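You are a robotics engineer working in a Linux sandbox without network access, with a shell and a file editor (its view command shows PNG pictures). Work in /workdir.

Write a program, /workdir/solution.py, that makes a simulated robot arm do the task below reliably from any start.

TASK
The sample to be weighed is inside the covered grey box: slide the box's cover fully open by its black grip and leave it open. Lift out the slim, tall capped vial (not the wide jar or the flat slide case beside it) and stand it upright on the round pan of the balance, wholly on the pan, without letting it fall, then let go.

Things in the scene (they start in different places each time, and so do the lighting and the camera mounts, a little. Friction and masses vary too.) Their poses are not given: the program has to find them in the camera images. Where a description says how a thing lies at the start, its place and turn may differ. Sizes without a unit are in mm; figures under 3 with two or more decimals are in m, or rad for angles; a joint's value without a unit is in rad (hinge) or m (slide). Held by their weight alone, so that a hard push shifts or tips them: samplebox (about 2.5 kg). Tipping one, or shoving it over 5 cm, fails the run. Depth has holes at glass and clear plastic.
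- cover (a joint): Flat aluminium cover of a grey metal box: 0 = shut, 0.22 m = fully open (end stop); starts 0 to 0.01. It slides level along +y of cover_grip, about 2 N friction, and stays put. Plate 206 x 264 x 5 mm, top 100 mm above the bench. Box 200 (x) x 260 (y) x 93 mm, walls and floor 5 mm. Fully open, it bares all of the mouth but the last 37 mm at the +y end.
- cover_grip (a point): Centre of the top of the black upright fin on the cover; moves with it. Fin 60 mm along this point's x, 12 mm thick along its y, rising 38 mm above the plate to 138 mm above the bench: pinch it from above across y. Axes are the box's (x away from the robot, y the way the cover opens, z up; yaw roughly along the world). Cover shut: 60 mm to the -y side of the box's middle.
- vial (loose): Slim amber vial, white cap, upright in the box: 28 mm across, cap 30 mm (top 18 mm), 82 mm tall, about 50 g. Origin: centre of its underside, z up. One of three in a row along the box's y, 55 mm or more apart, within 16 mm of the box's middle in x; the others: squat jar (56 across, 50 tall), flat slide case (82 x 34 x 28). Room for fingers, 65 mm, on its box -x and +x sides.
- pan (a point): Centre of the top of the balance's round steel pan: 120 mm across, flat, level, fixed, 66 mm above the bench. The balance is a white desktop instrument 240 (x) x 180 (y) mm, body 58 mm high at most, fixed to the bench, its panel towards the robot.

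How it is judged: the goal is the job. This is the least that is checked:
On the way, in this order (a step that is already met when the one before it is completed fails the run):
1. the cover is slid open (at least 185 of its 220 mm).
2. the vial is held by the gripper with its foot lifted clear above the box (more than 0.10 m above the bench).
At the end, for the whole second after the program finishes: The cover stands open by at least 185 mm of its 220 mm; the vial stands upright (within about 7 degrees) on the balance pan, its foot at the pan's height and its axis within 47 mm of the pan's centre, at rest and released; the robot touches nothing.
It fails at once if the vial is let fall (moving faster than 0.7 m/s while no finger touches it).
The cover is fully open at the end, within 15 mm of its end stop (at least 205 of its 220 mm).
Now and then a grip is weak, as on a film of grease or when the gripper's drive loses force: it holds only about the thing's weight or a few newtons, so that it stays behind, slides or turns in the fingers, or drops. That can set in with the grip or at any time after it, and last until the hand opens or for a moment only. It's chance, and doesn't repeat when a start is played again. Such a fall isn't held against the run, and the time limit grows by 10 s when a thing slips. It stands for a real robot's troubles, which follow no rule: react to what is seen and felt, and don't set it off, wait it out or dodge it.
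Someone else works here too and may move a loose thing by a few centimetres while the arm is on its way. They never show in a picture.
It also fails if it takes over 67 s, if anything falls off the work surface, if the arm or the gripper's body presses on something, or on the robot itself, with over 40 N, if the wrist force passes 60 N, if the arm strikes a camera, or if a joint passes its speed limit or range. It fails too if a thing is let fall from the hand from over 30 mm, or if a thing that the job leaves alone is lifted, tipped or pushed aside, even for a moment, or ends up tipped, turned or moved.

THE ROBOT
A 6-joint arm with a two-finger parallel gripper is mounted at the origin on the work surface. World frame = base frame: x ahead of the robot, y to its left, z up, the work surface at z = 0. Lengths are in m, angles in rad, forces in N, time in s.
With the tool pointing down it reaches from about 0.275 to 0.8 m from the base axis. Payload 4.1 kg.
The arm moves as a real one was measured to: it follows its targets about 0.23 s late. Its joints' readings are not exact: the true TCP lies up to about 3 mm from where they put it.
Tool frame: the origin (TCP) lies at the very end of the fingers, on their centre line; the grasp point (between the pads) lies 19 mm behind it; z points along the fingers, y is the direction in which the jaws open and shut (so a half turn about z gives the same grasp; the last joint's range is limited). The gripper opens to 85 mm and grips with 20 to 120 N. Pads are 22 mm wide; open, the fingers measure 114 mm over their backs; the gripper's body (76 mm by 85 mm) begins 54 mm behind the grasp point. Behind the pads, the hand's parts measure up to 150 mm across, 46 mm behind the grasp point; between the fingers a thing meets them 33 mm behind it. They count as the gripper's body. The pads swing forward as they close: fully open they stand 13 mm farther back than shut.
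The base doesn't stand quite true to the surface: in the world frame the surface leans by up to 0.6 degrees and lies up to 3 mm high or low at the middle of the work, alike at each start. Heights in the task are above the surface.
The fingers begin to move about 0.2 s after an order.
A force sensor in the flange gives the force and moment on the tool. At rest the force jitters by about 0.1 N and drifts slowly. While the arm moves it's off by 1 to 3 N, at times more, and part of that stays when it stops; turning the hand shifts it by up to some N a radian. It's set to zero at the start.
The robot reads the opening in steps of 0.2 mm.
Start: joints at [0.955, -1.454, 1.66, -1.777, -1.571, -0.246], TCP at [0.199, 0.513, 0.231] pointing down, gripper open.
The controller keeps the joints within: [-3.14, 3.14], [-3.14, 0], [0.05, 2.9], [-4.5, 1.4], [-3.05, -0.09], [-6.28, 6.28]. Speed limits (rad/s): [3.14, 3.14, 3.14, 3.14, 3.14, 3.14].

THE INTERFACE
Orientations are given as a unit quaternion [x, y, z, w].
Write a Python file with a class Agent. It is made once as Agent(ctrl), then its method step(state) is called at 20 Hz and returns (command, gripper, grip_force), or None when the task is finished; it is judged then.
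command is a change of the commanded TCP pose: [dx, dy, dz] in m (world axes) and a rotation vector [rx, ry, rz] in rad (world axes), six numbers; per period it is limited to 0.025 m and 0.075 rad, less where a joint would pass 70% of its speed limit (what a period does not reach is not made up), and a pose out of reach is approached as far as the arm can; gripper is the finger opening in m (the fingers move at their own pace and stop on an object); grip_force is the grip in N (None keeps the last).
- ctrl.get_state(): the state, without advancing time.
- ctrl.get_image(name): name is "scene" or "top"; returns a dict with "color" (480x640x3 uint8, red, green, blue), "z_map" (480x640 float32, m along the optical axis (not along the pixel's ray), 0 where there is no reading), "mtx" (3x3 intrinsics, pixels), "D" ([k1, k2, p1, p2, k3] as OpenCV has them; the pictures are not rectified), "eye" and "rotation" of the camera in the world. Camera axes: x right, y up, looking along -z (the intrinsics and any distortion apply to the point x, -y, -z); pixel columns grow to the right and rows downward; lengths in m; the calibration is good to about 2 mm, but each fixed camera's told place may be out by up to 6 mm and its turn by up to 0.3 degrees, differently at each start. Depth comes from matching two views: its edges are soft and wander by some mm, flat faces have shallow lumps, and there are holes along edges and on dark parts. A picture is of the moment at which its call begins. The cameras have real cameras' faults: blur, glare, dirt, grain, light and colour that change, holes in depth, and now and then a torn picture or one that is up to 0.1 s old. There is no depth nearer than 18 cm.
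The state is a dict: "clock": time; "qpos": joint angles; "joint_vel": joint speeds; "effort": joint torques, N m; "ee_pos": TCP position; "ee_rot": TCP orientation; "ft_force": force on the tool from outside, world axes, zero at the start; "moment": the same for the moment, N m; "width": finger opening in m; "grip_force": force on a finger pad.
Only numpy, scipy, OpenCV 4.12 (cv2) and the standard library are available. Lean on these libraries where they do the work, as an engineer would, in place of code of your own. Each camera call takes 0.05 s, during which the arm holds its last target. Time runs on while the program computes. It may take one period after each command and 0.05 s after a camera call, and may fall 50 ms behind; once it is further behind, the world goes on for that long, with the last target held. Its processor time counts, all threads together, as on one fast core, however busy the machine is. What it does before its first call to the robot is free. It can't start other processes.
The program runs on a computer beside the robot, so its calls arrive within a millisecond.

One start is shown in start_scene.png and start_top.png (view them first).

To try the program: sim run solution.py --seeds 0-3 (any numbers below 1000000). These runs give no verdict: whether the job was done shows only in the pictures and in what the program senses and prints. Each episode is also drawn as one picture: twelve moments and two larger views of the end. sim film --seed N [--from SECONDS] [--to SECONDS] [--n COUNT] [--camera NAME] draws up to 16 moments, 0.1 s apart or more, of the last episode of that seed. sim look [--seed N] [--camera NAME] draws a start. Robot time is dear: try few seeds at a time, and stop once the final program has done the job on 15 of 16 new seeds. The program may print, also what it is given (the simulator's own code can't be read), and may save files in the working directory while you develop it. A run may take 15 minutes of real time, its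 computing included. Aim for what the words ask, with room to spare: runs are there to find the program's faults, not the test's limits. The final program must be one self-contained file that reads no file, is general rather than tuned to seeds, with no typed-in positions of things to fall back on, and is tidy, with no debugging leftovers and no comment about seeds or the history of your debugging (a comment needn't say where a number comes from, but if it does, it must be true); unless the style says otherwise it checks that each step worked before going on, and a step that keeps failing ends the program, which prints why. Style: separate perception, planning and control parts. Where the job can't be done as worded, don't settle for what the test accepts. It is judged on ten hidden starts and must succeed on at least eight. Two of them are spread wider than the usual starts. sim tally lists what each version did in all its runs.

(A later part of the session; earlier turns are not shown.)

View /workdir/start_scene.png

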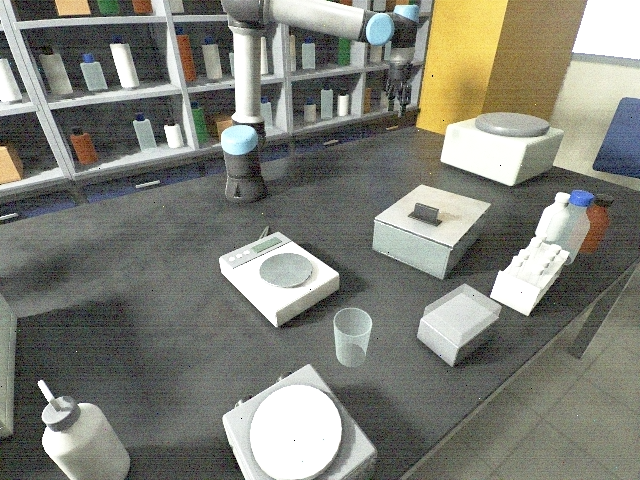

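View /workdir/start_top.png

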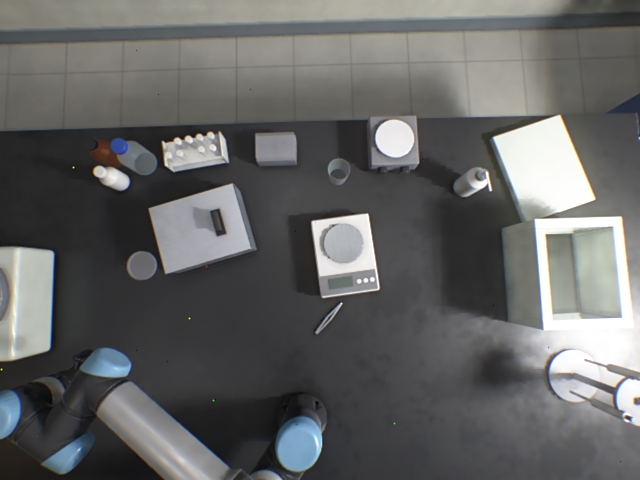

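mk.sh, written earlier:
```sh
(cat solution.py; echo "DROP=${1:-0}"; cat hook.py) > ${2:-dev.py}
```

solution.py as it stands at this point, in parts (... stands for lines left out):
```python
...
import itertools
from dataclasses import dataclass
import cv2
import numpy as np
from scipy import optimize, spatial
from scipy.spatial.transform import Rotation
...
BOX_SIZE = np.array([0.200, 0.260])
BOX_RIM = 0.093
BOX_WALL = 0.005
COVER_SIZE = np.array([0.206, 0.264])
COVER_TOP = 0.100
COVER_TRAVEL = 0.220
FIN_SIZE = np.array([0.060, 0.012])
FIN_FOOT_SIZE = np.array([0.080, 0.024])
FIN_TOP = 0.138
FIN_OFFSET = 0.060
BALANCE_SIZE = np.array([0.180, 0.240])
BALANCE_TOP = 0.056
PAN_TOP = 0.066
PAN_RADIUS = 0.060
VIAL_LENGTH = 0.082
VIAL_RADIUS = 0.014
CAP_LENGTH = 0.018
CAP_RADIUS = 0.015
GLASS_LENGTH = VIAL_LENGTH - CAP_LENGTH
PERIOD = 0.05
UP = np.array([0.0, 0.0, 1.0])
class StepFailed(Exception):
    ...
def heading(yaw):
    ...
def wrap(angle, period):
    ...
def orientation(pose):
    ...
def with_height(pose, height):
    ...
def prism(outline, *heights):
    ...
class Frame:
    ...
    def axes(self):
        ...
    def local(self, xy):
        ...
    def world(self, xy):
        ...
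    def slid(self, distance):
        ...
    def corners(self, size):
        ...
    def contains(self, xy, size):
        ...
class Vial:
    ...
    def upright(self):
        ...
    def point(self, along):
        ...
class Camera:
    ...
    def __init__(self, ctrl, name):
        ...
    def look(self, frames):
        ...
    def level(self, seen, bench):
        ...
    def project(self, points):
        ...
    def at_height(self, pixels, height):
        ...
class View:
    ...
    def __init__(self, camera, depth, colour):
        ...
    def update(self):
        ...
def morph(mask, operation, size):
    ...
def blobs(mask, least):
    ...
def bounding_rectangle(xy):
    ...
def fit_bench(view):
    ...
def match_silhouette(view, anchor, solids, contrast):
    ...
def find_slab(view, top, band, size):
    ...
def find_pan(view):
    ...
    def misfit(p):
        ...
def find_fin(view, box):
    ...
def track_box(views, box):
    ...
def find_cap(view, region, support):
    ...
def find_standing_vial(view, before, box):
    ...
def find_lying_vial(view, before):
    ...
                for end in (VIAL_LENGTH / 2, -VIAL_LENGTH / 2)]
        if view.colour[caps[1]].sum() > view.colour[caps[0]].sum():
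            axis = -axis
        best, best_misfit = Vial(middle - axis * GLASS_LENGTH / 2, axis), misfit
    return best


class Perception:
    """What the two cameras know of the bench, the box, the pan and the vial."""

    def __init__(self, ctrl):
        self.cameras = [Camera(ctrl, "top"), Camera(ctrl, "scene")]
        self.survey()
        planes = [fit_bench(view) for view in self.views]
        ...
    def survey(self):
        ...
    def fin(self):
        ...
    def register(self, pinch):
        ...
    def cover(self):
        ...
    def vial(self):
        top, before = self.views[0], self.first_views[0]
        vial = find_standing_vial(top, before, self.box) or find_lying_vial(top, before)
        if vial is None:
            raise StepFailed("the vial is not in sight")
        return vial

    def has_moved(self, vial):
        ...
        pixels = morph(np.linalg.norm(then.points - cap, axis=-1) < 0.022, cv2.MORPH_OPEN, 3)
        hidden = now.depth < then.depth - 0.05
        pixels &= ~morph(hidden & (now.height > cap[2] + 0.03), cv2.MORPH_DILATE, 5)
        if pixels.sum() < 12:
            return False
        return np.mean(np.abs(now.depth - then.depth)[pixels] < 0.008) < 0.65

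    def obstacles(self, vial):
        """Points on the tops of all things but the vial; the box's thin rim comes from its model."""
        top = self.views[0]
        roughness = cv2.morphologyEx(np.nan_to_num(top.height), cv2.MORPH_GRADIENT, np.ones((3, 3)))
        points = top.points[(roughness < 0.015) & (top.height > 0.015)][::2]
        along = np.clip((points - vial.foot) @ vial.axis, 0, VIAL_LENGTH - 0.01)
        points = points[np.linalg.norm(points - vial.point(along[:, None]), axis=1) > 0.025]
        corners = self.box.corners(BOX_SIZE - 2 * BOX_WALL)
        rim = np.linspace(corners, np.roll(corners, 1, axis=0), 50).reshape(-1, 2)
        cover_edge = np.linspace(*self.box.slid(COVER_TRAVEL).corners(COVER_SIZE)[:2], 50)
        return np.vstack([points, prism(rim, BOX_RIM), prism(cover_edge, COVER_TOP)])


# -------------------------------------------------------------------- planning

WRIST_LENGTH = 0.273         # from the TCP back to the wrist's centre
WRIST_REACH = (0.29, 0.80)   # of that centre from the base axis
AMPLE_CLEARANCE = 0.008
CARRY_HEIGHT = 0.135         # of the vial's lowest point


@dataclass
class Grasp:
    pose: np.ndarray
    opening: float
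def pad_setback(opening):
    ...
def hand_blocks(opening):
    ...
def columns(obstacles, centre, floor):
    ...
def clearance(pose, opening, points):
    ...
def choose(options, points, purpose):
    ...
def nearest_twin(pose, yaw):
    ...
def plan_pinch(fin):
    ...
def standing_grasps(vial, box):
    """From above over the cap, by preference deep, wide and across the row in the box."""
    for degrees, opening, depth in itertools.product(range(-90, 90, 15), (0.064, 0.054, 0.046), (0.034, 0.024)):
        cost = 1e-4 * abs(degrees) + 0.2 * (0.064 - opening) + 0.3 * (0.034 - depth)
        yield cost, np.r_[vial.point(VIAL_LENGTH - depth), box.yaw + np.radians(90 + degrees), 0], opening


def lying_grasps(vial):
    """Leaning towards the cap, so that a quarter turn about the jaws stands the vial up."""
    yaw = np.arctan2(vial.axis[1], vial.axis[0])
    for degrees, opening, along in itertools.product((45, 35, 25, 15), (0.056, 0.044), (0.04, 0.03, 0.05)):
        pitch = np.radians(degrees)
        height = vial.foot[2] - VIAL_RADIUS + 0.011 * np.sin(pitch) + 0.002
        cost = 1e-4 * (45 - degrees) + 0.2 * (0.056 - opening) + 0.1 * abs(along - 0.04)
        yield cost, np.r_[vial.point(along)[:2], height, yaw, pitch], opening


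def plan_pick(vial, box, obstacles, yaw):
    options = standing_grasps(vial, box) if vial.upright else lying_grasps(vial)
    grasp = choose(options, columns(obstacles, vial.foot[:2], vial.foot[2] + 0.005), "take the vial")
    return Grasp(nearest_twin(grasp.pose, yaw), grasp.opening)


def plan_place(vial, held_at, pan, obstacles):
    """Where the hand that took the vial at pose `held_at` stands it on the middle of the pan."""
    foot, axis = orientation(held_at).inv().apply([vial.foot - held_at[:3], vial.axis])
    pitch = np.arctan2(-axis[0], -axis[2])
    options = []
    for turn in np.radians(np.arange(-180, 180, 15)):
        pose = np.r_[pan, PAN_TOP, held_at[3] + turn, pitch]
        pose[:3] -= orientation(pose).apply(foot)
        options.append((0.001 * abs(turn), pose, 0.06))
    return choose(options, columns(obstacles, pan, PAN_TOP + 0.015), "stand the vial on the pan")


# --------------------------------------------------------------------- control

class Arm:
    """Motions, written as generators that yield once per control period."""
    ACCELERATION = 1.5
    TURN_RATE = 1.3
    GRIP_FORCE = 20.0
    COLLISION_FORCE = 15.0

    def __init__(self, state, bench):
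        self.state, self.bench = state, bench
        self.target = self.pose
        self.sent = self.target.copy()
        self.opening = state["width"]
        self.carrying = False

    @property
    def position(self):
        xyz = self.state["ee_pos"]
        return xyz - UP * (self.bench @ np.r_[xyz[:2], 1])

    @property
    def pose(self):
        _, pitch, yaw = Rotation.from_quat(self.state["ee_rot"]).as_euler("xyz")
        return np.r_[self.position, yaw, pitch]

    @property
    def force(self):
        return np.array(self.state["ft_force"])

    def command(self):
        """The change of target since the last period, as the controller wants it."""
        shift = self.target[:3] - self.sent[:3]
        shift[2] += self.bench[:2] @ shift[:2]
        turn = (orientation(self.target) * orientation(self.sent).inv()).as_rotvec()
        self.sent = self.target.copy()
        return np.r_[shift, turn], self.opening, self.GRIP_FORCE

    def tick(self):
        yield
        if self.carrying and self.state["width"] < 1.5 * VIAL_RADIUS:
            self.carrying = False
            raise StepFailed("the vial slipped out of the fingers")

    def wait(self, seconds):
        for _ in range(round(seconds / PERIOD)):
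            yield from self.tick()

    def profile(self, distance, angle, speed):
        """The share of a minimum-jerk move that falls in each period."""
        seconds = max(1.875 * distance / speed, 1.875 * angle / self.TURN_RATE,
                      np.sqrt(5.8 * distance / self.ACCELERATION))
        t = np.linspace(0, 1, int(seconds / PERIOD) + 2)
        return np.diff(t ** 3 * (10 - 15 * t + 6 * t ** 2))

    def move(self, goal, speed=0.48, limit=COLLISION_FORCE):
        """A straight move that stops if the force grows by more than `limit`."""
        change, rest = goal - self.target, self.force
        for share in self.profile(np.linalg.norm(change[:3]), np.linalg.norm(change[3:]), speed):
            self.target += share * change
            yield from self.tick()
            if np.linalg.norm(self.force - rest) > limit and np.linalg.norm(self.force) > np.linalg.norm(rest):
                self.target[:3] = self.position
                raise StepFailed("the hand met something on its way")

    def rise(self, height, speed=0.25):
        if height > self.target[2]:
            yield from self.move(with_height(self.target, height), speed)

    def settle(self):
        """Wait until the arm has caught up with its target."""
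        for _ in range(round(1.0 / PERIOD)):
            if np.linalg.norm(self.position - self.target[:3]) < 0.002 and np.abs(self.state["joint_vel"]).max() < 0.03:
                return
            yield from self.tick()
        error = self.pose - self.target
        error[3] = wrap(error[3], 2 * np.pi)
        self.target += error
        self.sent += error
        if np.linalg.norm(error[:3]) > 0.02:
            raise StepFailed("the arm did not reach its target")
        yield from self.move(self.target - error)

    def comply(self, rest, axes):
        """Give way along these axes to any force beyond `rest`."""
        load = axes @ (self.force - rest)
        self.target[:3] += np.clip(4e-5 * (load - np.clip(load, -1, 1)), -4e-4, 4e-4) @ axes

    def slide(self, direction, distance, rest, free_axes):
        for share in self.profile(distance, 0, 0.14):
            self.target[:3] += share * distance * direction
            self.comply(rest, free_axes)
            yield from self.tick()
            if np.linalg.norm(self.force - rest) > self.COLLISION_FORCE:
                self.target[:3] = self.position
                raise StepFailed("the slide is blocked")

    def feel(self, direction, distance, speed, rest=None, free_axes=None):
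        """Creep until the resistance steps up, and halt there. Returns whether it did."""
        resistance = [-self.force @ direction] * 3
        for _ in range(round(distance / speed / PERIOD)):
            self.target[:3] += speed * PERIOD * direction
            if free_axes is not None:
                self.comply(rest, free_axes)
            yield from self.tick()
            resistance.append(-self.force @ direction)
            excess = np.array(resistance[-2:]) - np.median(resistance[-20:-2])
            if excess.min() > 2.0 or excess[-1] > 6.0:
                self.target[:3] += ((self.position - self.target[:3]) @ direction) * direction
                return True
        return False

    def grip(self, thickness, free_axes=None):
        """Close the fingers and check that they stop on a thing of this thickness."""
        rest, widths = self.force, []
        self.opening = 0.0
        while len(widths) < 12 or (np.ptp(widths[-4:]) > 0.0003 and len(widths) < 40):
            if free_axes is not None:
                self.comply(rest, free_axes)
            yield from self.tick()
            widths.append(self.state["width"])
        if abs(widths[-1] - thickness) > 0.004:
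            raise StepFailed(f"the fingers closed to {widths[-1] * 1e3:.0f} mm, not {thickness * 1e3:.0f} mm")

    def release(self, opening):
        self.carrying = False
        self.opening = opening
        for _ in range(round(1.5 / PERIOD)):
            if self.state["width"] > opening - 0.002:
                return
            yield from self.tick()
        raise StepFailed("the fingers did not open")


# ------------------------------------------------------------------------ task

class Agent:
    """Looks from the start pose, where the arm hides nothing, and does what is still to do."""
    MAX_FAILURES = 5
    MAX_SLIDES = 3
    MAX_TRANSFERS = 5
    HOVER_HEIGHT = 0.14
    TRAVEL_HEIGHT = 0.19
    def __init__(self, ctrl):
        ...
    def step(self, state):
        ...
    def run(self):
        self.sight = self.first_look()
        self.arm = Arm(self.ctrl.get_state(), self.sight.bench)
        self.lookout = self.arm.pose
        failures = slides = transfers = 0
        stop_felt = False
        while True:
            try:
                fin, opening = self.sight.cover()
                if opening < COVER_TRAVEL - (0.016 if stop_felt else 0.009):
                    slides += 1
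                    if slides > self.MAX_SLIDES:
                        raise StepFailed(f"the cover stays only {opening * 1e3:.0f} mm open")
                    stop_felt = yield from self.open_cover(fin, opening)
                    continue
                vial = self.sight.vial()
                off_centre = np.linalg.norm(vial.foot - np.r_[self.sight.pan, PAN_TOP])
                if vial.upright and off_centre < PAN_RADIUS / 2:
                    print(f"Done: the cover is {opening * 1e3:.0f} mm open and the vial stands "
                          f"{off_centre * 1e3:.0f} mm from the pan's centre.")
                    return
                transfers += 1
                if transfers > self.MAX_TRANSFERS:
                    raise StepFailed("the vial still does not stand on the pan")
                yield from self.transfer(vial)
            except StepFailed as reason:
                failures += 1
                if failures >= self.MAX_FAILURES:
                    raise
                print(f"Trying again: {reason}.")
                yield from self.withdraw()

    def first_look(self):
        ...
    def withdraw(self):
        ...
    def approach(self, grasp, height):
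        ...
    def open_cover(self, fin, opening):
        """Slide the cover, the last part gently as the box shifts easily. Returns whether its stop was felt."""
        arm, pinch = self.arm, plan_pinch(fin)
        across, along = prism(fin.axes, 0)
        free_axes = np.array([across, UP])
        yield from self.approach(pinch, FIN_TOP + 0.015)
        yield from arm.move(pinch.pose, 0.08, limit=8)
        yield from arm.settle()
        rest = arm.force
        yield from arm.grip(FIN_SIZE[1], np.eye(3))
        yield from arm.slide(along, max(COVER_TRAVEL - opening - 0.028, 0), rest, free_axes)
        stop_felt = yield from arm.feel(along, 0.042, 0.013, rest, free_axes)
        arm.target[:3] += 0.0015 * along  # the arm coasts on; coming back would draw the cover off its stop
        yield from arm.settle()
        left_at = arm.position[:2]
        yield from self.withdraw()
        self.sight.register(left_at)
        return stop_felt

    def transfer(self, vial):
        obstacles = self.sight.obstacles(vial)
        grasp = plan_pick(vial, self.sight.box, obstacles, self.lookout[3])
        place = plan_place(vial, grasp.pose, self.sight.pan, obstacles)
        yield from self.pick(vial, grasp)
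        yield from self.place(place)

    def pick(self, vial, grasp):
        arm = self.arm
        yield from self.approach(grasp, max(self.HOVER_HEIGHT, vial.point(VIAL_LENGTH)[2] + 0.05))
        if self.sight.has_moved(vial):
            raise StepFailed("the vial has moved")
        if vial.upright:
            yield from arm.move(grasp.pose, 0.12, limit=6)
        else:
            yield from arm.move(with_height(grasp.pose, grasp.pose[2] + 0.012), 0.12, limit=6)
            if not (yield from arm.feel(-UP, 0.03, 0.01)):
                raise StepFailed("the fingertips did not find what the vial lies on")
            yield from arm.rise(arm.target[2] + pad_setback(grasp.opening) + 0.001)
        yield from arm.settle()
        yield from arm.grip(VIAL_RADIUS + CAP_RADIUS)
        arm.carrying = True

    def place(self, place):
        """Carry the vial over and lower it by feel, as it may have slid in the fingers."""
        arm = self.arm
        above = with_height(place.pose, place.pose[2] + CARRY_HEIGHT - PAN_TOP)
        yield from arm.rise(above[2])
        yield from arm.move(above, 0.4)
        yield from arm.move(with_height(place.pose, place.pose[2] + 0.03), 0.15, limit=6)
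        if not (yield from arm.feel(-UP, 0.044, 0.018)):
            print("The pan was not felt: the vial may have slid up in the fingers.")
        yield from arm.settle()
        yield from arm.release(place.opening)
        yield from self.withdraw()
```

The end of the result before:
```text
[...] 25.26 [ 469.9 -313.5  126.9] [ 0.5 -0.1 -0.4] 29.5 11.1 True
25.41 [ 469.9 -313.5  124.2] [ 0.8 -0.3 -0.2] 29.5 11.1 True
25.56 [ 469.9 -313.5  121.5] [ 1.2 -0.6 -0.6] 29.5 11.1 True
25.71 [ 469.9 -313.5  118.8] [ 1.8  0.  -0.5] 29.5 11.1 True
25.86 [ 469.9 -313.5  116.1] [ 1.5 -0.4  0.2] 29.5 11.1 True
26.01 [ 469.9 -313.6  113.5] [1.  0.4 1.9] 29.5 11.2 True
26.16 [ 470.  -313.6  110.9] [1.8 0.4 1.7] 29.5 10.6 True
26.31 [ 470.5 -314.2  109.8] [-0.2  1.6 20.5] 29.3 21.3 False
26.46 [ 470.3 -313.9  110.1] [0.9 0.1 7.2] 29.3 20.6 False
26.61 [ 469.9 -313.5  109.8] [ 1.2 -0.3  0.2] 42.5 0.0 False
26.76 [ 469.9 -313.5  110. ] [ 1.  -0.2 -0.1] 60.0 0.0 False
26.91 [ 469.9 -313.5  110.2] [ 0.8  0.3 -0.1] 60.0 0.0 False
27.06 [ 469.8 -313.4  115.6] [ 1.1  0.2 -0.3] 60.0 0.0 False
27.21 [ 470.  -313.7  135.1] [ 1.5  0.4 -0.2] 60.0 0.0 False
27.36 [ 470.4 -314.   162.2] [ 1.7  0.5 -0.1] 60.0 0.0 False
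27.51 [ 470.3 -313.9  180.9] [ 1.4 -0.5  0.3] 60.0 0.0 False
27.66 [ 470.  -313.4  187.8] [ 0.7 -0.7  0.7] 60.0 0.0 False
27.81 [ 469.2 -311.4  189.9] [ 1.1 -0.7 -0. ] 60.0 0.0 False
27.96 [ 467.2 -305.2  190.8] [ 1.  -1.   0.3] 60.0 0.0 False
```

```bash
cd /workdir; cat > ed.py <<'E'
s=open('solution.py').read()
def R(a,b):
    global s
    assert s.count(a)==1,a
    s=s.replace(a,b); open('solution.py','w').write(s)
E
python3 - <<'E'
from ed import R
R('''    GRIP_FORCE = 20.0
''','''    GRIP_FORCE = 20.0
    FIRM_GRIP_FORCE = 60.0
''')
R('''        self.opening = state["width"]
''','''        self.opening, self.grip_force = state["width"], self.GRIP_FORCE
''')
R("self.opening, self.GRIP_FORCE\n","self.opening, self.grip_force\n")
R('''        yield
        if self.carrying and self.state["width"] < 1.5 * VIAL_RADIUS:
            self.carrying = False
            raise StepFailed("the vial slipped out of the fingers")
''','''        """Let one period pass, watching the grip on the vial."""
        yield
        if not self.carrying:
            return
        if self.state["width"] < 1.5 * VIAL_RADIUS:
            self.carrying = False
            raise StepFailed("the vial slipped out of the fingers")
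        if self.grip_force == self.GRIP_FORCE and self.state["grip_force"] < 0.75 * self.GRIP_FORCE:
            print("The grip has weakened: squeezing harder.")
            self.grip_force = self.FIRM_GRIP_FORCE
''')
R("        self.opening = 0.0\n","        self.opening, self.grip_force = 0.0, self.GRIP_FORCE\n")
E
sh mk.sh 48 d48.py; sh mk.sh 12 d12.py; sim run d48.py --seeds 8-9;  sim run d12.py --seeds 10-11
```

```text
seed 8: ran (29.77 s, 0.72 s of it while the program computed)
  peaks (forces smoothed over 0.04 s; joint_speed as a share of its limit): {'wrist_N': 5.7, 'joint_speed': 0.43}
  printed:
    /workdir/data/r436468
       5.3 grip None [518.2  71.  117.1] w 11.5 [-2.5  6.7  1.6]
       10.2 feel True [515.3 284.2 117.7] w 11.5 [-2.9 -0.5  2.6]
       cap 51 [512.4 182.5   5. ]
       13.2 pick [-4.7 55.6] 5 [0. 0. 1.] grasp [512.4 182.5  53. ] [90.  0.] 0.064
       18.9 grip None [512.5 182.5  53.1] w 29.3 [ 2.2 -0.1  1.2]
    The grip has weakened: squeezing harder.
    Trying again: the vial slipped out of the fingers.
    Trying again: the hand has no room or reach to take the vial.
    Trying again: the hand has no room or reach to take the vial.
    Trying again: the hand has no room or reach to take the vial.
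    Giving up: the hand has no room or reach to take the vial.
       carry w/F [22.8  0. ] [36.  21.2]
seed 9: ran (29.34 s, 0.34 s of it while the program computed)
  peaks (forces smoothed over 0.04 s; joint_speed as a share of its limit): {'wrist_N': 29.02, 'joint_speed': 0.38}
  printed:
    /workdir/data/r414943
       5.7 grip None [581.1   4.  117.2] w 11.8 [-3.7 -2.8  1.5]
       10.4 feel True [628.  207.7 117. ] w 11.8 [-5.6 -9.   1.9]
       cap 54 [587.1 -30.8   5. ]
       13.8 pick [ 11.1 -84.4] 5 [0. 0. 1.] grasp [587.1 -30.8  53. ] [90.  0.] 0.064
       20.2 grip None [587.2 -30.8  53.1] w 29.3 [-0.3  0.   0.4]
    The grip has weakened: squeezing harder.
       23.1 feel True [ 583.1 -223.8  142.1] w 26.6 [-3.8  1.  20.4]
       cap 52 [ 577.3 -223.2   66. ]
    Done: the cover is 217 mm open and the vial stands 5 mm from the pan's centre.
       carry w/F [26.6  0. ] [36.  59.4]
seed 8 drawn, picture: /workdir/pics/film_20_8.png
seed 9 drawn, picture: /workdir/pics/film_20_9.png
2 run
seed 10: ran (28.09 s, 0.69 s of it while the program computed)
  peaks (forces smoothed over 0.04 s; joint_speed as a share of its limit): {'wrist_N': 5.68, 'joint_speed': 0.34}
  printed:
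    /workdir/data/r441423
       5.7 grip None [590.2  16.8 117.2] w 11.5 [0.5 1.3 1.1]
       10.2 feel True [616.2 228.1 116.8] w 11.5 [-0.4 -5.1  1.1]
       cap 65 [609.6  57.    5. ]
       13.5 pick [ 14.  -11.7] 5 [0. 0. 1.] grasp [609.6  57.   53. ] [90.  0.] 0.064
       19.8 grip None [609.7  57.   53.1] w 29.3 [-0.3 -0.6  0.9]
    The grip has weakened: squeezing harder.
    Trying again: the vial slipped out of the fingers.
    Trying again: the hand has no room or reach to take the vial.
    Trying again: the hand has no room or reach to take the vial.
    Trying again: the hand has no room or reach to take the vial.
    Giving up: the hand has no room or reach to take the vial.
       carry w/F [22.8  0. ] [36.  21.9]
seed 11: ran (28.19 s, 0.64 s of it while the program computed)
  peaks (forces smoothed over 0.04 s; joint_speed as a share of its limit): {'wrist_N': 8.23, 'joint_speed': 0.33}
  printed:
    /workdir/data/r411581
       5.7 grip None [469.  121.5 117.2] w 11.8 [-2.6  1.4  3.8]
       10.8 feel True [574.6 315.3 118.2] w 11.5 [-4.7 -3.4  2.5]
       cap 40 [468.4  91.3   5. ]
       14.5 pick [ 13.8 -91.3] 5 [0. 0. 1.] grasp [468.4  91.3  53. ] [90.  0.] 0.064
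       20.4 grip None [468.5  91.4  53.1] w 29.3 [-0.4 -0.6  1.9]
    The grip has weakened: squeezing harder.
    Trying again: the vial slipped out of the fingers.
    Trying again: the hand has no room or reach to take the vial.
    Trying again: the hand has no room or reach to take the vial.
    Trying again: the hand has no room or reach to take the vial.
    Giving up: the hand has no room or reach to take the vial.
       carry w/F [22.8  0. ] [36.  22.2]
seed 10 drawn, picture: /workdir/pics/film_22_10.png
seed 11 drawn, picture: /workdir/pics/film_22_11.png
2 run
```

```bash
cd /workdir; cat > rp.py <<'E'
from solution import *
import solution,pickle,glob,time,sys
np.set_printoptions(precision=1,suppress=True,linewidth=200)
L=lambda f:pickle.load(open(f,'rb'))
class C:
    def __init__(s,d): s.d=d;s.i=0
    def get_image(s,n): s.i+=1; return s.d[n][s.i%len(s.d[n])]
def load(r,k):
    c=C(L(f'data/{r}/0.pkl'));p=Perception(c);p.cover();c.d=L(f'data/{r}/1.pkl');p.survey();p.register(p.fin().centre);p.cover()
    c.d=L(f'data/{r}/{k}.pkl');p.survey();p.cover();return p,c
def crop(p,pt,v_=None):
    row=[]
    for v in p.views:
        q,r=v.camera.project(pt)[0].astype(int);sl=np.s_[r-50:r+50,q-60:q+60]
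        h=cv2.applyColorMap(np.clip(np.nan_to_num(v.height[sl])/.14*255,0,255).astype('u1'),cv2.COLORMAP_TURBO);h[np.isnan(v.height[sl])]=0
        t=cv2.resize(v.colour[sl][...,::-1].astype('u1'),None,fx=4,fy=4)
        if v_:
            a,b=((v.camera.project([v_.foot,v_.point(.082)])-[q-60,r-50]+.5)*4).astype(int);cv2.arrowedLine(t,a,b,(0,255,0))
        row+=[t,cv2.resize(h,None,fx=4,fy=4,interpolation=0)]
    return np.hstack(row)
if __name__=='__main__':
    rows=[]
    for a in sys.argv[1:]:
        r,k=a.split(':');p,c=load(r,k)
        try: v=p.vial()
        except StepFailed as e: print(a,e); rows.append(crop(p,np.r_[p.box.centre,.03])); continue
        print(a,v.foot*1e3,p.box.local(v.foot[:2])*1e3,v.axis*100);rows.append(crop(p,v.point(.04),v))
        ob=p.obstacles(v);t=time.process_time()
        try: g=plan_pick(v,p.box,ob,1.2);print('  ',g.pose[:3]*1e3,np.degrees(g.pose[3:]),g.opening,clearance(g.pose,g.opening,columns(ob,v.foot[:2],v.foot[2]+.005)),np.degrees(plan_place(v,g.pose,p.pan,ob).pose[3:]))
        except StepFailed as e:
            print(e); pts=columns(ob,v.foot[:2],v.foot[2]+.005);print(np.array([clearance(q,o,pts) for _,q,o in lying_grasps(v)])*1e3)
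        print('   t',time.process_time()-t)
    cv2.imwrite('pics/h.png',np.vstack(rows))
E
python3 rp.py r436468:3 r441423:3 r411581:3
```

View /workdir/pics/h.png

```text
r436468:3 [588.2 -86.5  13.6] [  65.4 -213.2] [  0.2 100.    0. ]
the hand has no room or reach to take the vial
[-16.7 -18.2 -16.9 -16.7 -18.2 -16.9 -16.  -15.8 -17.8 -16.  -15.8 -17.8 -15.5 -18.8 -15.8 -15.5 -18.8 -15.8 -16.7  -7.4 -15.5 -16.7  -7.4 -15.5]
   t 0.047622926999999926
r441423:3 [589.6  63.8  18.8] [ -6.7 -11.3] [-99.4  10.9   0. ]
the hand has no room or reach to take the vial
[-16.8 -14.5  -9.8 -16.8 -14.5  -9.8  -8.4  -9.2 -14.3  -8.4  -9.2 -14.3 -10.6 -18.5  -8.6 -10.6 -18.5  -8.6 -15.2  -5.6 -15.7 -15.2  -5.6 -15.7]
   t 0.029693882999999754
r411581:3 [446.3  99.5  18.9] [ -9.6 -89.8] [ 90.2 -43.3  -0. ]
the hand has no room or reach to take the vial
[-10.6 -15.3 -17.4 -10.6 -15.3 -17.4 -15.1 -18.4  -8.7 -15.1 -18.4  -8.7 -16.6  -9.  -16.3 -16.6  -9.  -16.3  -9.5  -9.2 -10.   -9.5  -9.2 -10. ]
   t 0.021582006000000042
```

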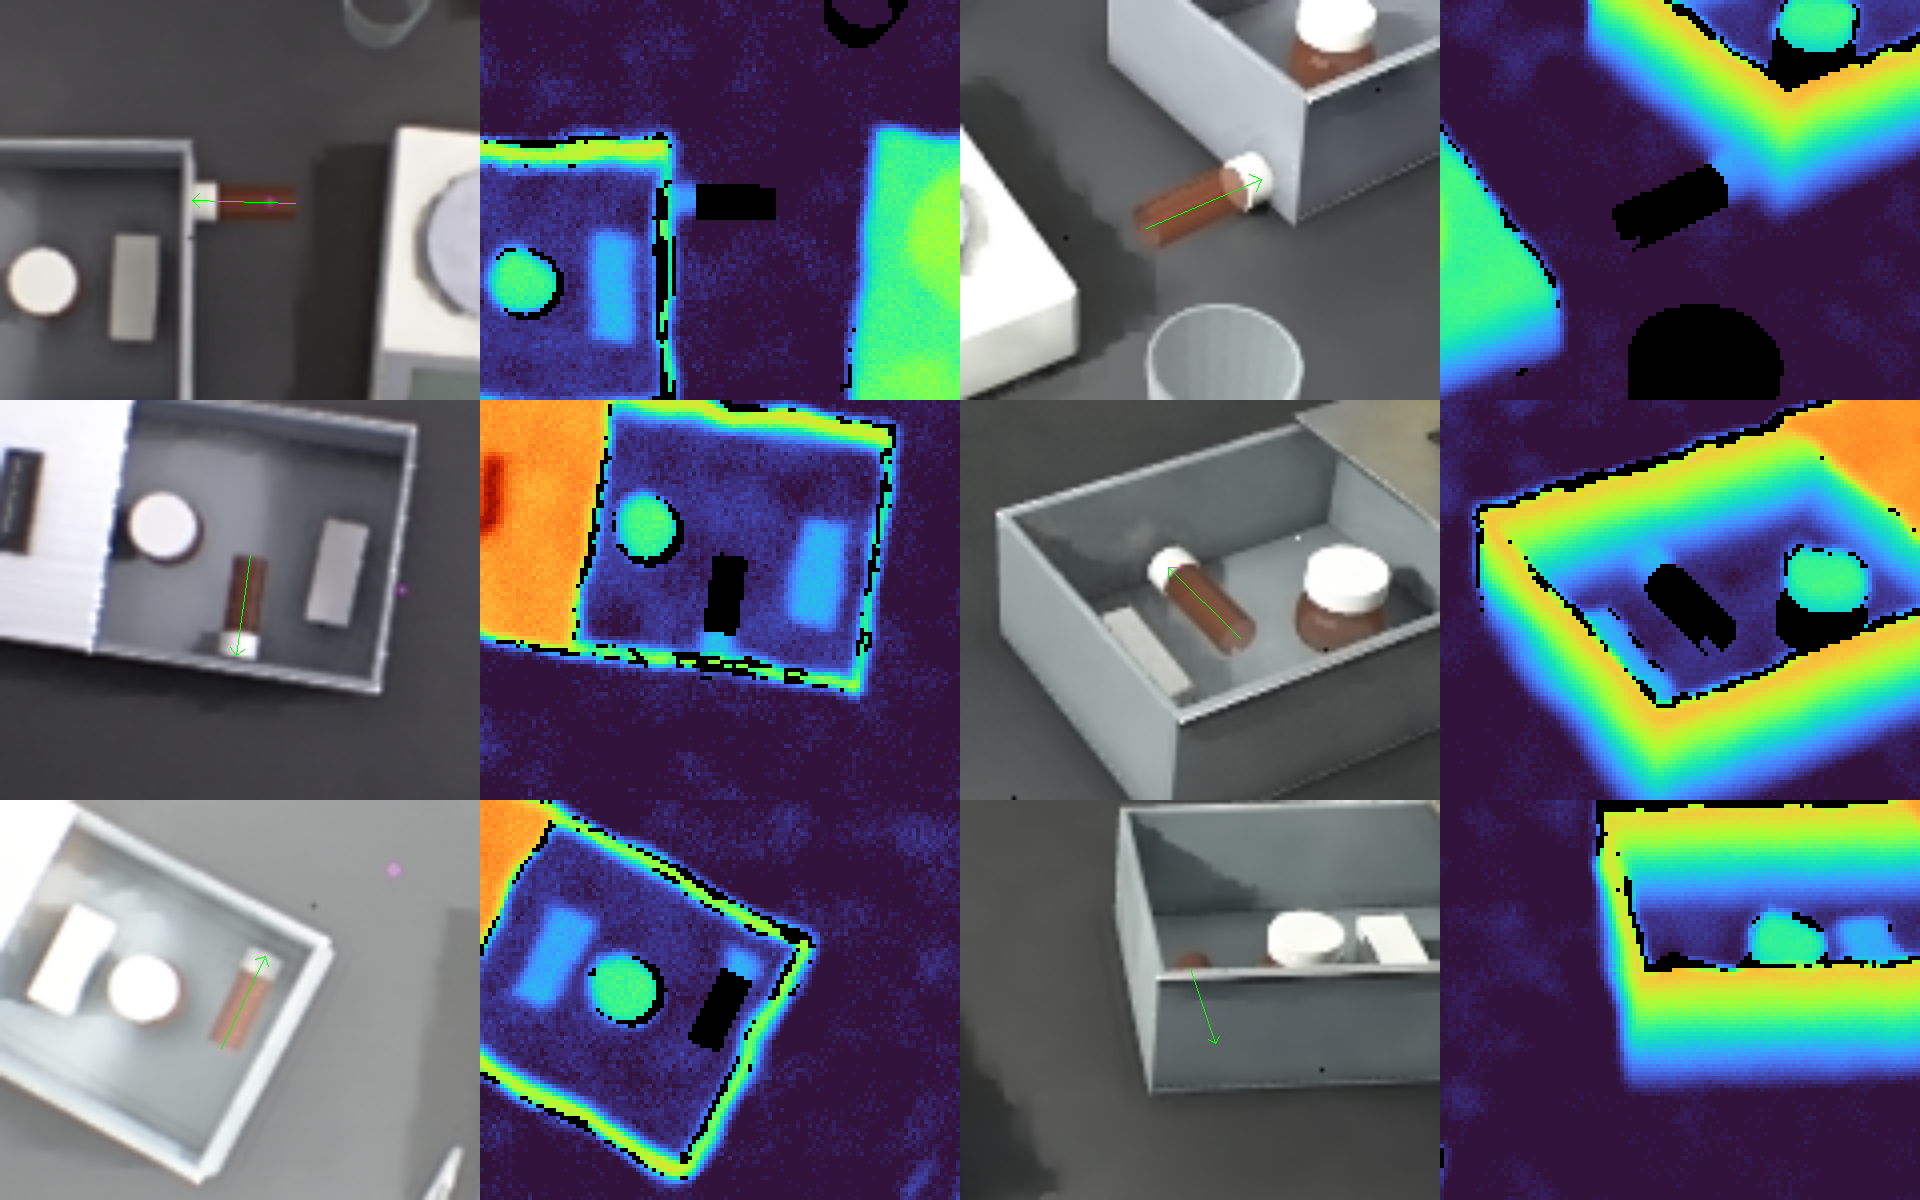

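```bash
cd /workdir; python3 - <<'E'
import ed
from ed import R
def between(a,b,new):
    s=ed.s; R(s[s.index(a):s.index(b) if b else None],new)
R('''class Perception:''','''def find_clear_bench(view, radius):
    """Places where the bench is bare for this radius; flat things show only in colour."""
    grey = cv2.medianBlur(view.colour.mean(axis=2), 3)
    plain = cv2.morphologyEx(grey, cv2.MORPH_GRADIENT, np.ones((3, 3))) < 35
    bare = morph(np.abs(view.height) < 0.006, cv2.MORPH_CLOSE, 3) & plain
    metres_per_pixel = view.depth / view.camera.intrinsics[0][0, 0]
    return view.xy[cv2.distanceTransform(bare.astype(np.uint8), cv2.DIST_L2, 5) * metres_per_pixel > radius]


class Perception:''')
R('''        top, before = self.views[0], self.first_views[0]
        vial = find_standing_vial(top, before, self.box) or find_lying_vial(top, before)
''','''        top, side = zip(self.views, self.first_views)
        vial = find_standing_vial(*top, self.box) or find_lying_vial(*top) or find_standing_vial(*side, self.box)
''')
R('''    def obstacles(self''','''    def clear_bench(self):
        return find_clear_bench(self.views[0], 0.065)

    def obstacles(self''')
between("def lying_grasps","def plan_pick",'''def straddle(vial, along, pitch):
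    """The pose with the fingertips either side of a lying vial and the wrist leaning towards its cap."""
    height = vial.foot[2] - VIAL_RADIUS + PAD_WIDTH / 2 * abs(np.sin(pitch)) + 0.002
    return np.r_[vial.point(along)[:2], height, np.arctan2(vial.axis[1], vial.axis[0]), pitch]


def lying_grasps(vial):
    """By preference at the middle and leaning, so that a quarter turn about the jaws stands the vial up."""
    lean_costs = {45: 0, 35: 0.0005, 25: 0.001, 10: 0.003, 0: 0.0025, -15: 0.003, -30: 0.0035}
    for degrees, opening, along in itertools.product(lean_costs, (0.056, 0.042), (0.04, 0.03, 0.05, 0.02)):
        cost = lean_costs[degrees] + 0.15 * (0.056 - opening) + 0.1 * abs(along - 0.04)
        yield cost, straddle(vial, along, np.radians(degrees)), opening


''')
between("def plan_place","# --------------------------------------------------------------------- control",'''def turns(yaw):
    """The turns about the vertical that keep the last joint well inside its range."""
    return [turn for turn in np.radians(np.arange(-180, 181, 15)) if abs(yaw + turn) < 1.4 * np.pi]


def in_hand(vial, held_at):
    """The vial in the frame of the hand that took it at pose `held_at`."""
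    return Vial(*orientation(held_at).inv().apply([vial.foot - held_at[:3], vial.axis]))


def standing_pitch(held):
    """The hand's pitch at which the held vial is upright."""
    return np.arctan2(-held.axis[0], -held.axis[2])


def plan_place(vial, held_at, pan, obstacles):
    """Where the hand stands the vial on the middle of the pan."""
    held, options = in_hand(vial, held_at), []
    for turn in turns(held_at[3]):
        pose = np.r_[pan, PAN_TOP, held_at[3] + turn, standing_pitch(held)]
        pose[:3] -= orientation(pose).apply(held.foot)
        options.append((0.001 * abs(turn), pose, 0.06))
    return choose(options, columns(obstacles, pan, PAN_TOP + 0.015), "stand the vial on the pan")


def plan_regrasp(vial, held_at, pan, spots, obstacles):
    """Lay an awkwardly held vial on clear bench. Returns the laying grasp, the vial there and a better grasp."""
    spots = spots[np.abs(np.linalg.norm(spots, axis=1) - np.mean(WRIST_REACH)) < 0.14]
    if not len(spots):
        raise StepFailed("there is no clear bench to lay the vial on")
    spot = spots[np.argmin(np.linalg.norm(spots - pan, axis=1) + np.linalg.norm(spots - held_at[:2], axis=1))]
    held, points, opening = in_hand(vial, held_at), columns(obstacles, spot, 0.015), 0.056

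    def laid(yaw):
        pose = np.r_[spot, VIAL_RADIUS, yaw, held_at[4]]
        pose[:3] -= orientation(pose).apply(held.point(VIAL_LENGTH / 2))
        foot, axis = orientation(pose).apply([held.foot, held.axis])
        return Grasp(pose, opening), Vial(pose[:3] + foot, axis)

    options = []
    for turn in turns(held_at[3]):
        lay, there = laid(held_at[3] + turn)
        if clearance(lay.pose, opening, points) >= AMPLE_CLEARANCE:
            pose = nearest_twin(straddle(there, VIAL_LENGTH / 2, np.pi / 4), lay.pose[3])
            options.append((0.001 * abs(turn), pose, opening))
    regrasp = choose(options, points, "change its grip on the vial")
    return *laid(regrasp.pose[3]), regrasp


''')
R('''AMPLE_CLEARANCE = 0.008
''','''PAD_WIDTH = 0.022
MAX_PITCH = np.radians(70)
AMPLE_CLEARANCE = 0.008
''')
R('''    def feel(self, direction, distance, speed, rest=None, free_axes=None):
        """Creep until the resistance steps up, and halt there. Returns whether it did."""''','''    def feel(self, direction, distance, speed, step=3.5, rest=None, free_axes=None):
        """Creep until the resistance rises by `step` newtons, and halt there. Returns whether it did."""''')
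R("excess.min() > 2.0 or","excess.min() > step or")
R("0.013, rest, free_axes","0.013, 2.0, rest, free_axes")
between("    def transfer(self",None,'''    def transfer(self, vial):
        arm, sight = self.arm, self.sight
        obstacles = sight.obstacles(vial)
        grasp = plan_pick(vial, sight.box, obstacles, self.lookout[3])
        awkward = abs(standing_pitch(in_hand(vial, grasp.pose))) > MAX_PITCH
        if awkward:
            lay, laid, regrasp = plan_regrasp(vial, grasp.pose, sight.pan, sight.clear_bench(), obstacles)
            place = plan_place(laid, regrasp.pose, sight.pan, obstacles)
        else:
            place = plan_place(vial, grasp.pose, sight.pan, obstacles)

        yield from self.approach(grasp, max(self.HOVER_HEIGHT, vial.point(VIAL_LENGTH)[2] + 0.05))
        if sight.has_moved(vial):
            raise StepFailed("the vial has moved")
        yield from self.pick(vial, grasp)
        if awkward:
            yield from self.set_down(lay, 0.0, slack=0.01)
            yield from arm.rise(regrasp.pose[2] + 0.02)
            yield from arm.move(with_height(regrasp.pose, arm.target[2]))
            yield from self.pick(laid, regrasp)
        yield from self.set_down(place, PAN_TOP, slack=0.03)

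    def pick(self, vial, grasp):
        """Go down and grip; for a lying vial the fingertips first find what it lies on."""
        arm = self.arm
        if vial.upright:
            yield from arm.move(grasp.pose, 0.12, limit=6)
        else:
            yield from arm.move(with_height(grasp.pose, grasp.pose[2] + 0.006), 0.12, limit=6)
            if not (yield from arm.feel(-UP, 0.025, 0.01)):
                raise StepFailed("the fingertips did not find what the vial lies on")
            yield from arm.rise(arm.target[2] + pad_setback(grasp.opening) * np.cos(grasp.pose[4]))
        yield from arm.settle()
        yield from arm.grip(VIAL_RADIUS + CAP_RADIUS)
        arm.carrying = True

    def set_down(self, goal, support, slack):
        """Carry the vial over and lower the last `slack` by feel, as it may have slid in the fingers."""
        arm = self.arm
        above = with_height(goal.pose, goal.pose[2] - support + CARRY_HEIGHT)
        yield from arm.rise(above[2], 0.2)
        yield from arm.move(above, 0.4)
        yield from arm.move(with_height(goal.pose, goal.pose[2] + slack), 0.15, limit=6)
        touched = (yield from arm.feel(-UP, slack - 0.005, 0.022)) or (yield from arm.feel(-UP, 0.018, 0.01))
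        if not touched:
            print("No touch-down was felt: the vial may have slid up in the fingers.")
        yield from arm.settle()
        yield from arm.release(goal.opening)
''')
R('''                yield from self.transfer(vial)
''','''                yield from self.transfer(vial)
                if 0 < self.TIME_LIMIT - self.arm.state["clock"] < self.LAST_LOOK_TIME:
                    yield from self.arm.rise(self.TRAVEL_HEIGHT)
                    print("The vial is set down, but there is no time left to check it.")
                    return
                yield from self.withdraw()
''')
R('''    MAX_FAILURES = 5
''','''    TIME_LIMIT = 67.0
    LAST_LOOK_TIME = 9.0
    MAX_FAILURES = 5
''')
E
python3 rp.py r436468:3 r441423:3 r411581:3; sh mk.sh 50 d48.py; sh mk.sh 14 d12.py; sim run d48.py --seeds 8;  sim run d12.py --seeds 10
```

```text
r436468:3 [588.2 -86.5  13.6] [  65.4 -213.2] [  0.2 100.    0. ]
   [588.3 -46.5   4.5] [ 89.9 -15. ] 0.056 0.008 [  89.9 -105. ]
   t 0.029814043000000012
r441423:3 [589.6  63.8  18.8] [ -6.7 -11.3] [-99.4  10.9   0. ]
   [549.8  68.2   6.8] [-6.2 -0. ] 0.056 0.007737481475250808 [-6.2 90. ]
   t 0.021187525999999846
r411581:3 [446.3  99.5  18.9] [ -9.6 -89.8] [ 90.2 -43.3  -0. ]
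the hand has no room or reach to take the vial
[-10.6 -15.3 -17.4 -19.2 -10.6 -15.3 -17.4 -19.2 -15.1 -18.4  -8.7 -17.1 -15.1 -18.4  -8.7 -17.1 -16.6  -9.  -16.3  -9.1 -16.6  -9.  -16.3  -9.1  -9.9  -9.6  -9.9  -9.8  -9.9  -9.6  -9.9  -9.8  -9.3
  -8.5  -9.7  -9.3  -9.3  -8.5  -9.7  -9.3  -8.8  -9.7  -9.  -10.   -8.8  -9.7  -9.  -10.   -9.6  -9.8  -9.7 -10.5  -9.6  -9.8  -9.7 -10.5]
   t 0.035832878000000346
seed 8: ran (61.55 s, 0.5 s of it while the program computed)
  peaks (forces smoothed over 0.04 s; joint_speed as a share of its limit): {'wrist_N': 14.33, 'joint_speed': 0.6}
  printed:
    /workdir/data/r436468
       5.3 grip None [518.2  71.  117.1] w 11.5 [-2.5  6.7  1.6]
       10.2 feel True [515.3 284.2 117.7] w 11.5 [-3.3 -0.2  1.8]
       cap 47 [512.8 183.3   5. ]
       16.4 pick [-4.4 56.4] 5 [0. 0. 1.] grasp [512.8 183.3  53. ] [90.  0.] 0.064
       18.8 grip None [512.9 183.3  53.1] w 29.3 [ 2.4 -0.1  0.8]
    The grip has weakened: squeezing harder.
    Trying again: the vial slipped out of the fingers.
       30.3 pick [  68.4 -281.8] 13 [0.4 0.9 0. ] grasp [ 605.9 -116.5    5.8] [66.9 25. ] 0.056
       33.9 feel True [ 605.9 -116.6    0.1] w 55.9 [-0.9  2.6  8.3]
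       34.8 grip None [ 605.9 -116.5    5.2] w 26.2 [0.6 2.3 2.1]
    The grip has weakened: squeezing harder.
    Trying again: the vial slipped out of the fingers.
       44.5 pick [  73.5 -282.1] 14 [0.4 0.9 0. ] grasp [ 610.3 -116.2    6.3] [67.8 25. ] 0.056
       48.1 feel True [ 610.4 -116.3    0.1] w 55.9 [-1.3  3.1  8.6]
       49.0 grip None [ 610.4 -116.2    5.3] w 26.2 [0.2 1.7 1.8]
       54.6 feel False [ 558.8 -239.7  115.5] w 26.2 [ 0.2  1.3 -6.2]
       55.1 feel True [ 558.9 -239.7  108.2] w 26.2 [0.1 2.1 3.8]
       cap 68 [ 562.5 -251.    66. ]
    Done: the cover is 217 mm open and the vial stands 8 mm from the pan's centre.
       carry w/F [22.8  0. ] [36.  24.2]
seed 8 drawn, picture: /workdir/pics/film_23_8.png
1 run
seed 10: ran (80.78 s, 0.73 s of it while the program computed)
  peaks (forces smoothed over 0.04 s; joint_speed as a share of its limit): {'wrist_N': 22.32, 'joint_speed': 0.61}
  printed:
    /workdir/data/r441423
       5.7 grip None [590.2  16.8 117.2] w 11.5 [0.3 1.1 1.4]
       10.2 feel True [616.6 228.  116.8] w 11.5 [-0.6 -4.7  1.4]
       cap 62 [609.6  56.5   5. ]
       17.4 pick [ 13.5 -12.1] 5 [0. 0. 1.] grasp [609.6  56.5  53. ] [90.  0.] 0.064
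       19.7 grip None [609.7  56.5  53.1] w 29.3 [-0.2 -0.4  0.9]
    The grip has weakened: squeezing harder.
    Trying again: the vial slipped out of the fingers.
       28.1 pick [ -1.  -11.2] 19 [-1.   0.1  0. ] grasp [555.5  62.2   7. ] [ 2.5 -0. ] 0.056
       31.6 feel True [555.6  62.2   1.3] w 55.9 [-5.4  2.5 13. ]
       32.6 grip None [555.5  62.2   7. ] w 26.2 [1.1 1.2 0.1]
    The grip has weakened: squeezing harder.
    Trying again: the vial slipped out of the fingers.
       40.9 pick [  0.3 -11.4] 19 [-1.   0.1  0. ] grasp [556.7  62.1   7. ] [ 2.5 -0. ] 0.056
       44.4 feel True [556.8  62.    1.4] w 55.9 [-3.8  1.8 11.5]
       45.4 grip None [556.8  62.1   7.1] w 26.2 [1.5 1.4 0.5]
    The grip has weakened: squeezing harder.
    Trying again: the vial slipped out of the fingers.
       53.7 pick [  0.4 -11.2] 20 [-1.   0.1  0. ] grasp [556.6  61.9   7.8] [ 2.5 -0. ] 0.056
       57.4 feel True [556.7  61.8   1.3] w 55.9 [-6.4  2.6 15.6]
       58.4 grip None [556.7  61.9   7. ] w 26.2 [1.5 1.  0.6]
       62.6 feel False [ 474.6 -150.6   11.1] w 26.2 [ 1.2  1.1 -0.3]
       63.2 feel True [ 474.7 -150.7    2.3] w 26.2 [0.3 1.9 8.6]
       65.2 pick [ -55.8 -232. ] 14 [-1.   0.1  0. ] grasp [ 473.6 -150.6    9.8] [  2.5 -45. ] 0.056
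       66.9 feel True [ 473.7 -150.6    3.7] w 55.9 [-2.1  1.7  8.6]
       68.0 grip None [ 473.7 -150.6    7.7] w 26.4 [2.5 1.3 0.9]
       73.5 feel False [ 404.9 -314.   116.5] w 26.4 [0.4 0.6 0.4]
       74.3 feel True [ 404.9 -314.   106.4] w 26.4 [-0.1  2.4  7.2]
       cap 69 [ 413.3 -317.4   66. ]
    Done: the cover is 219 mm open and the vial stands 5 mm from the pan's centre.
       carry w/F [22.8  0. ] [36.  25.3]
seed 10 drawn, picture: /workdir/pics/film_24_10.png
1 run
```

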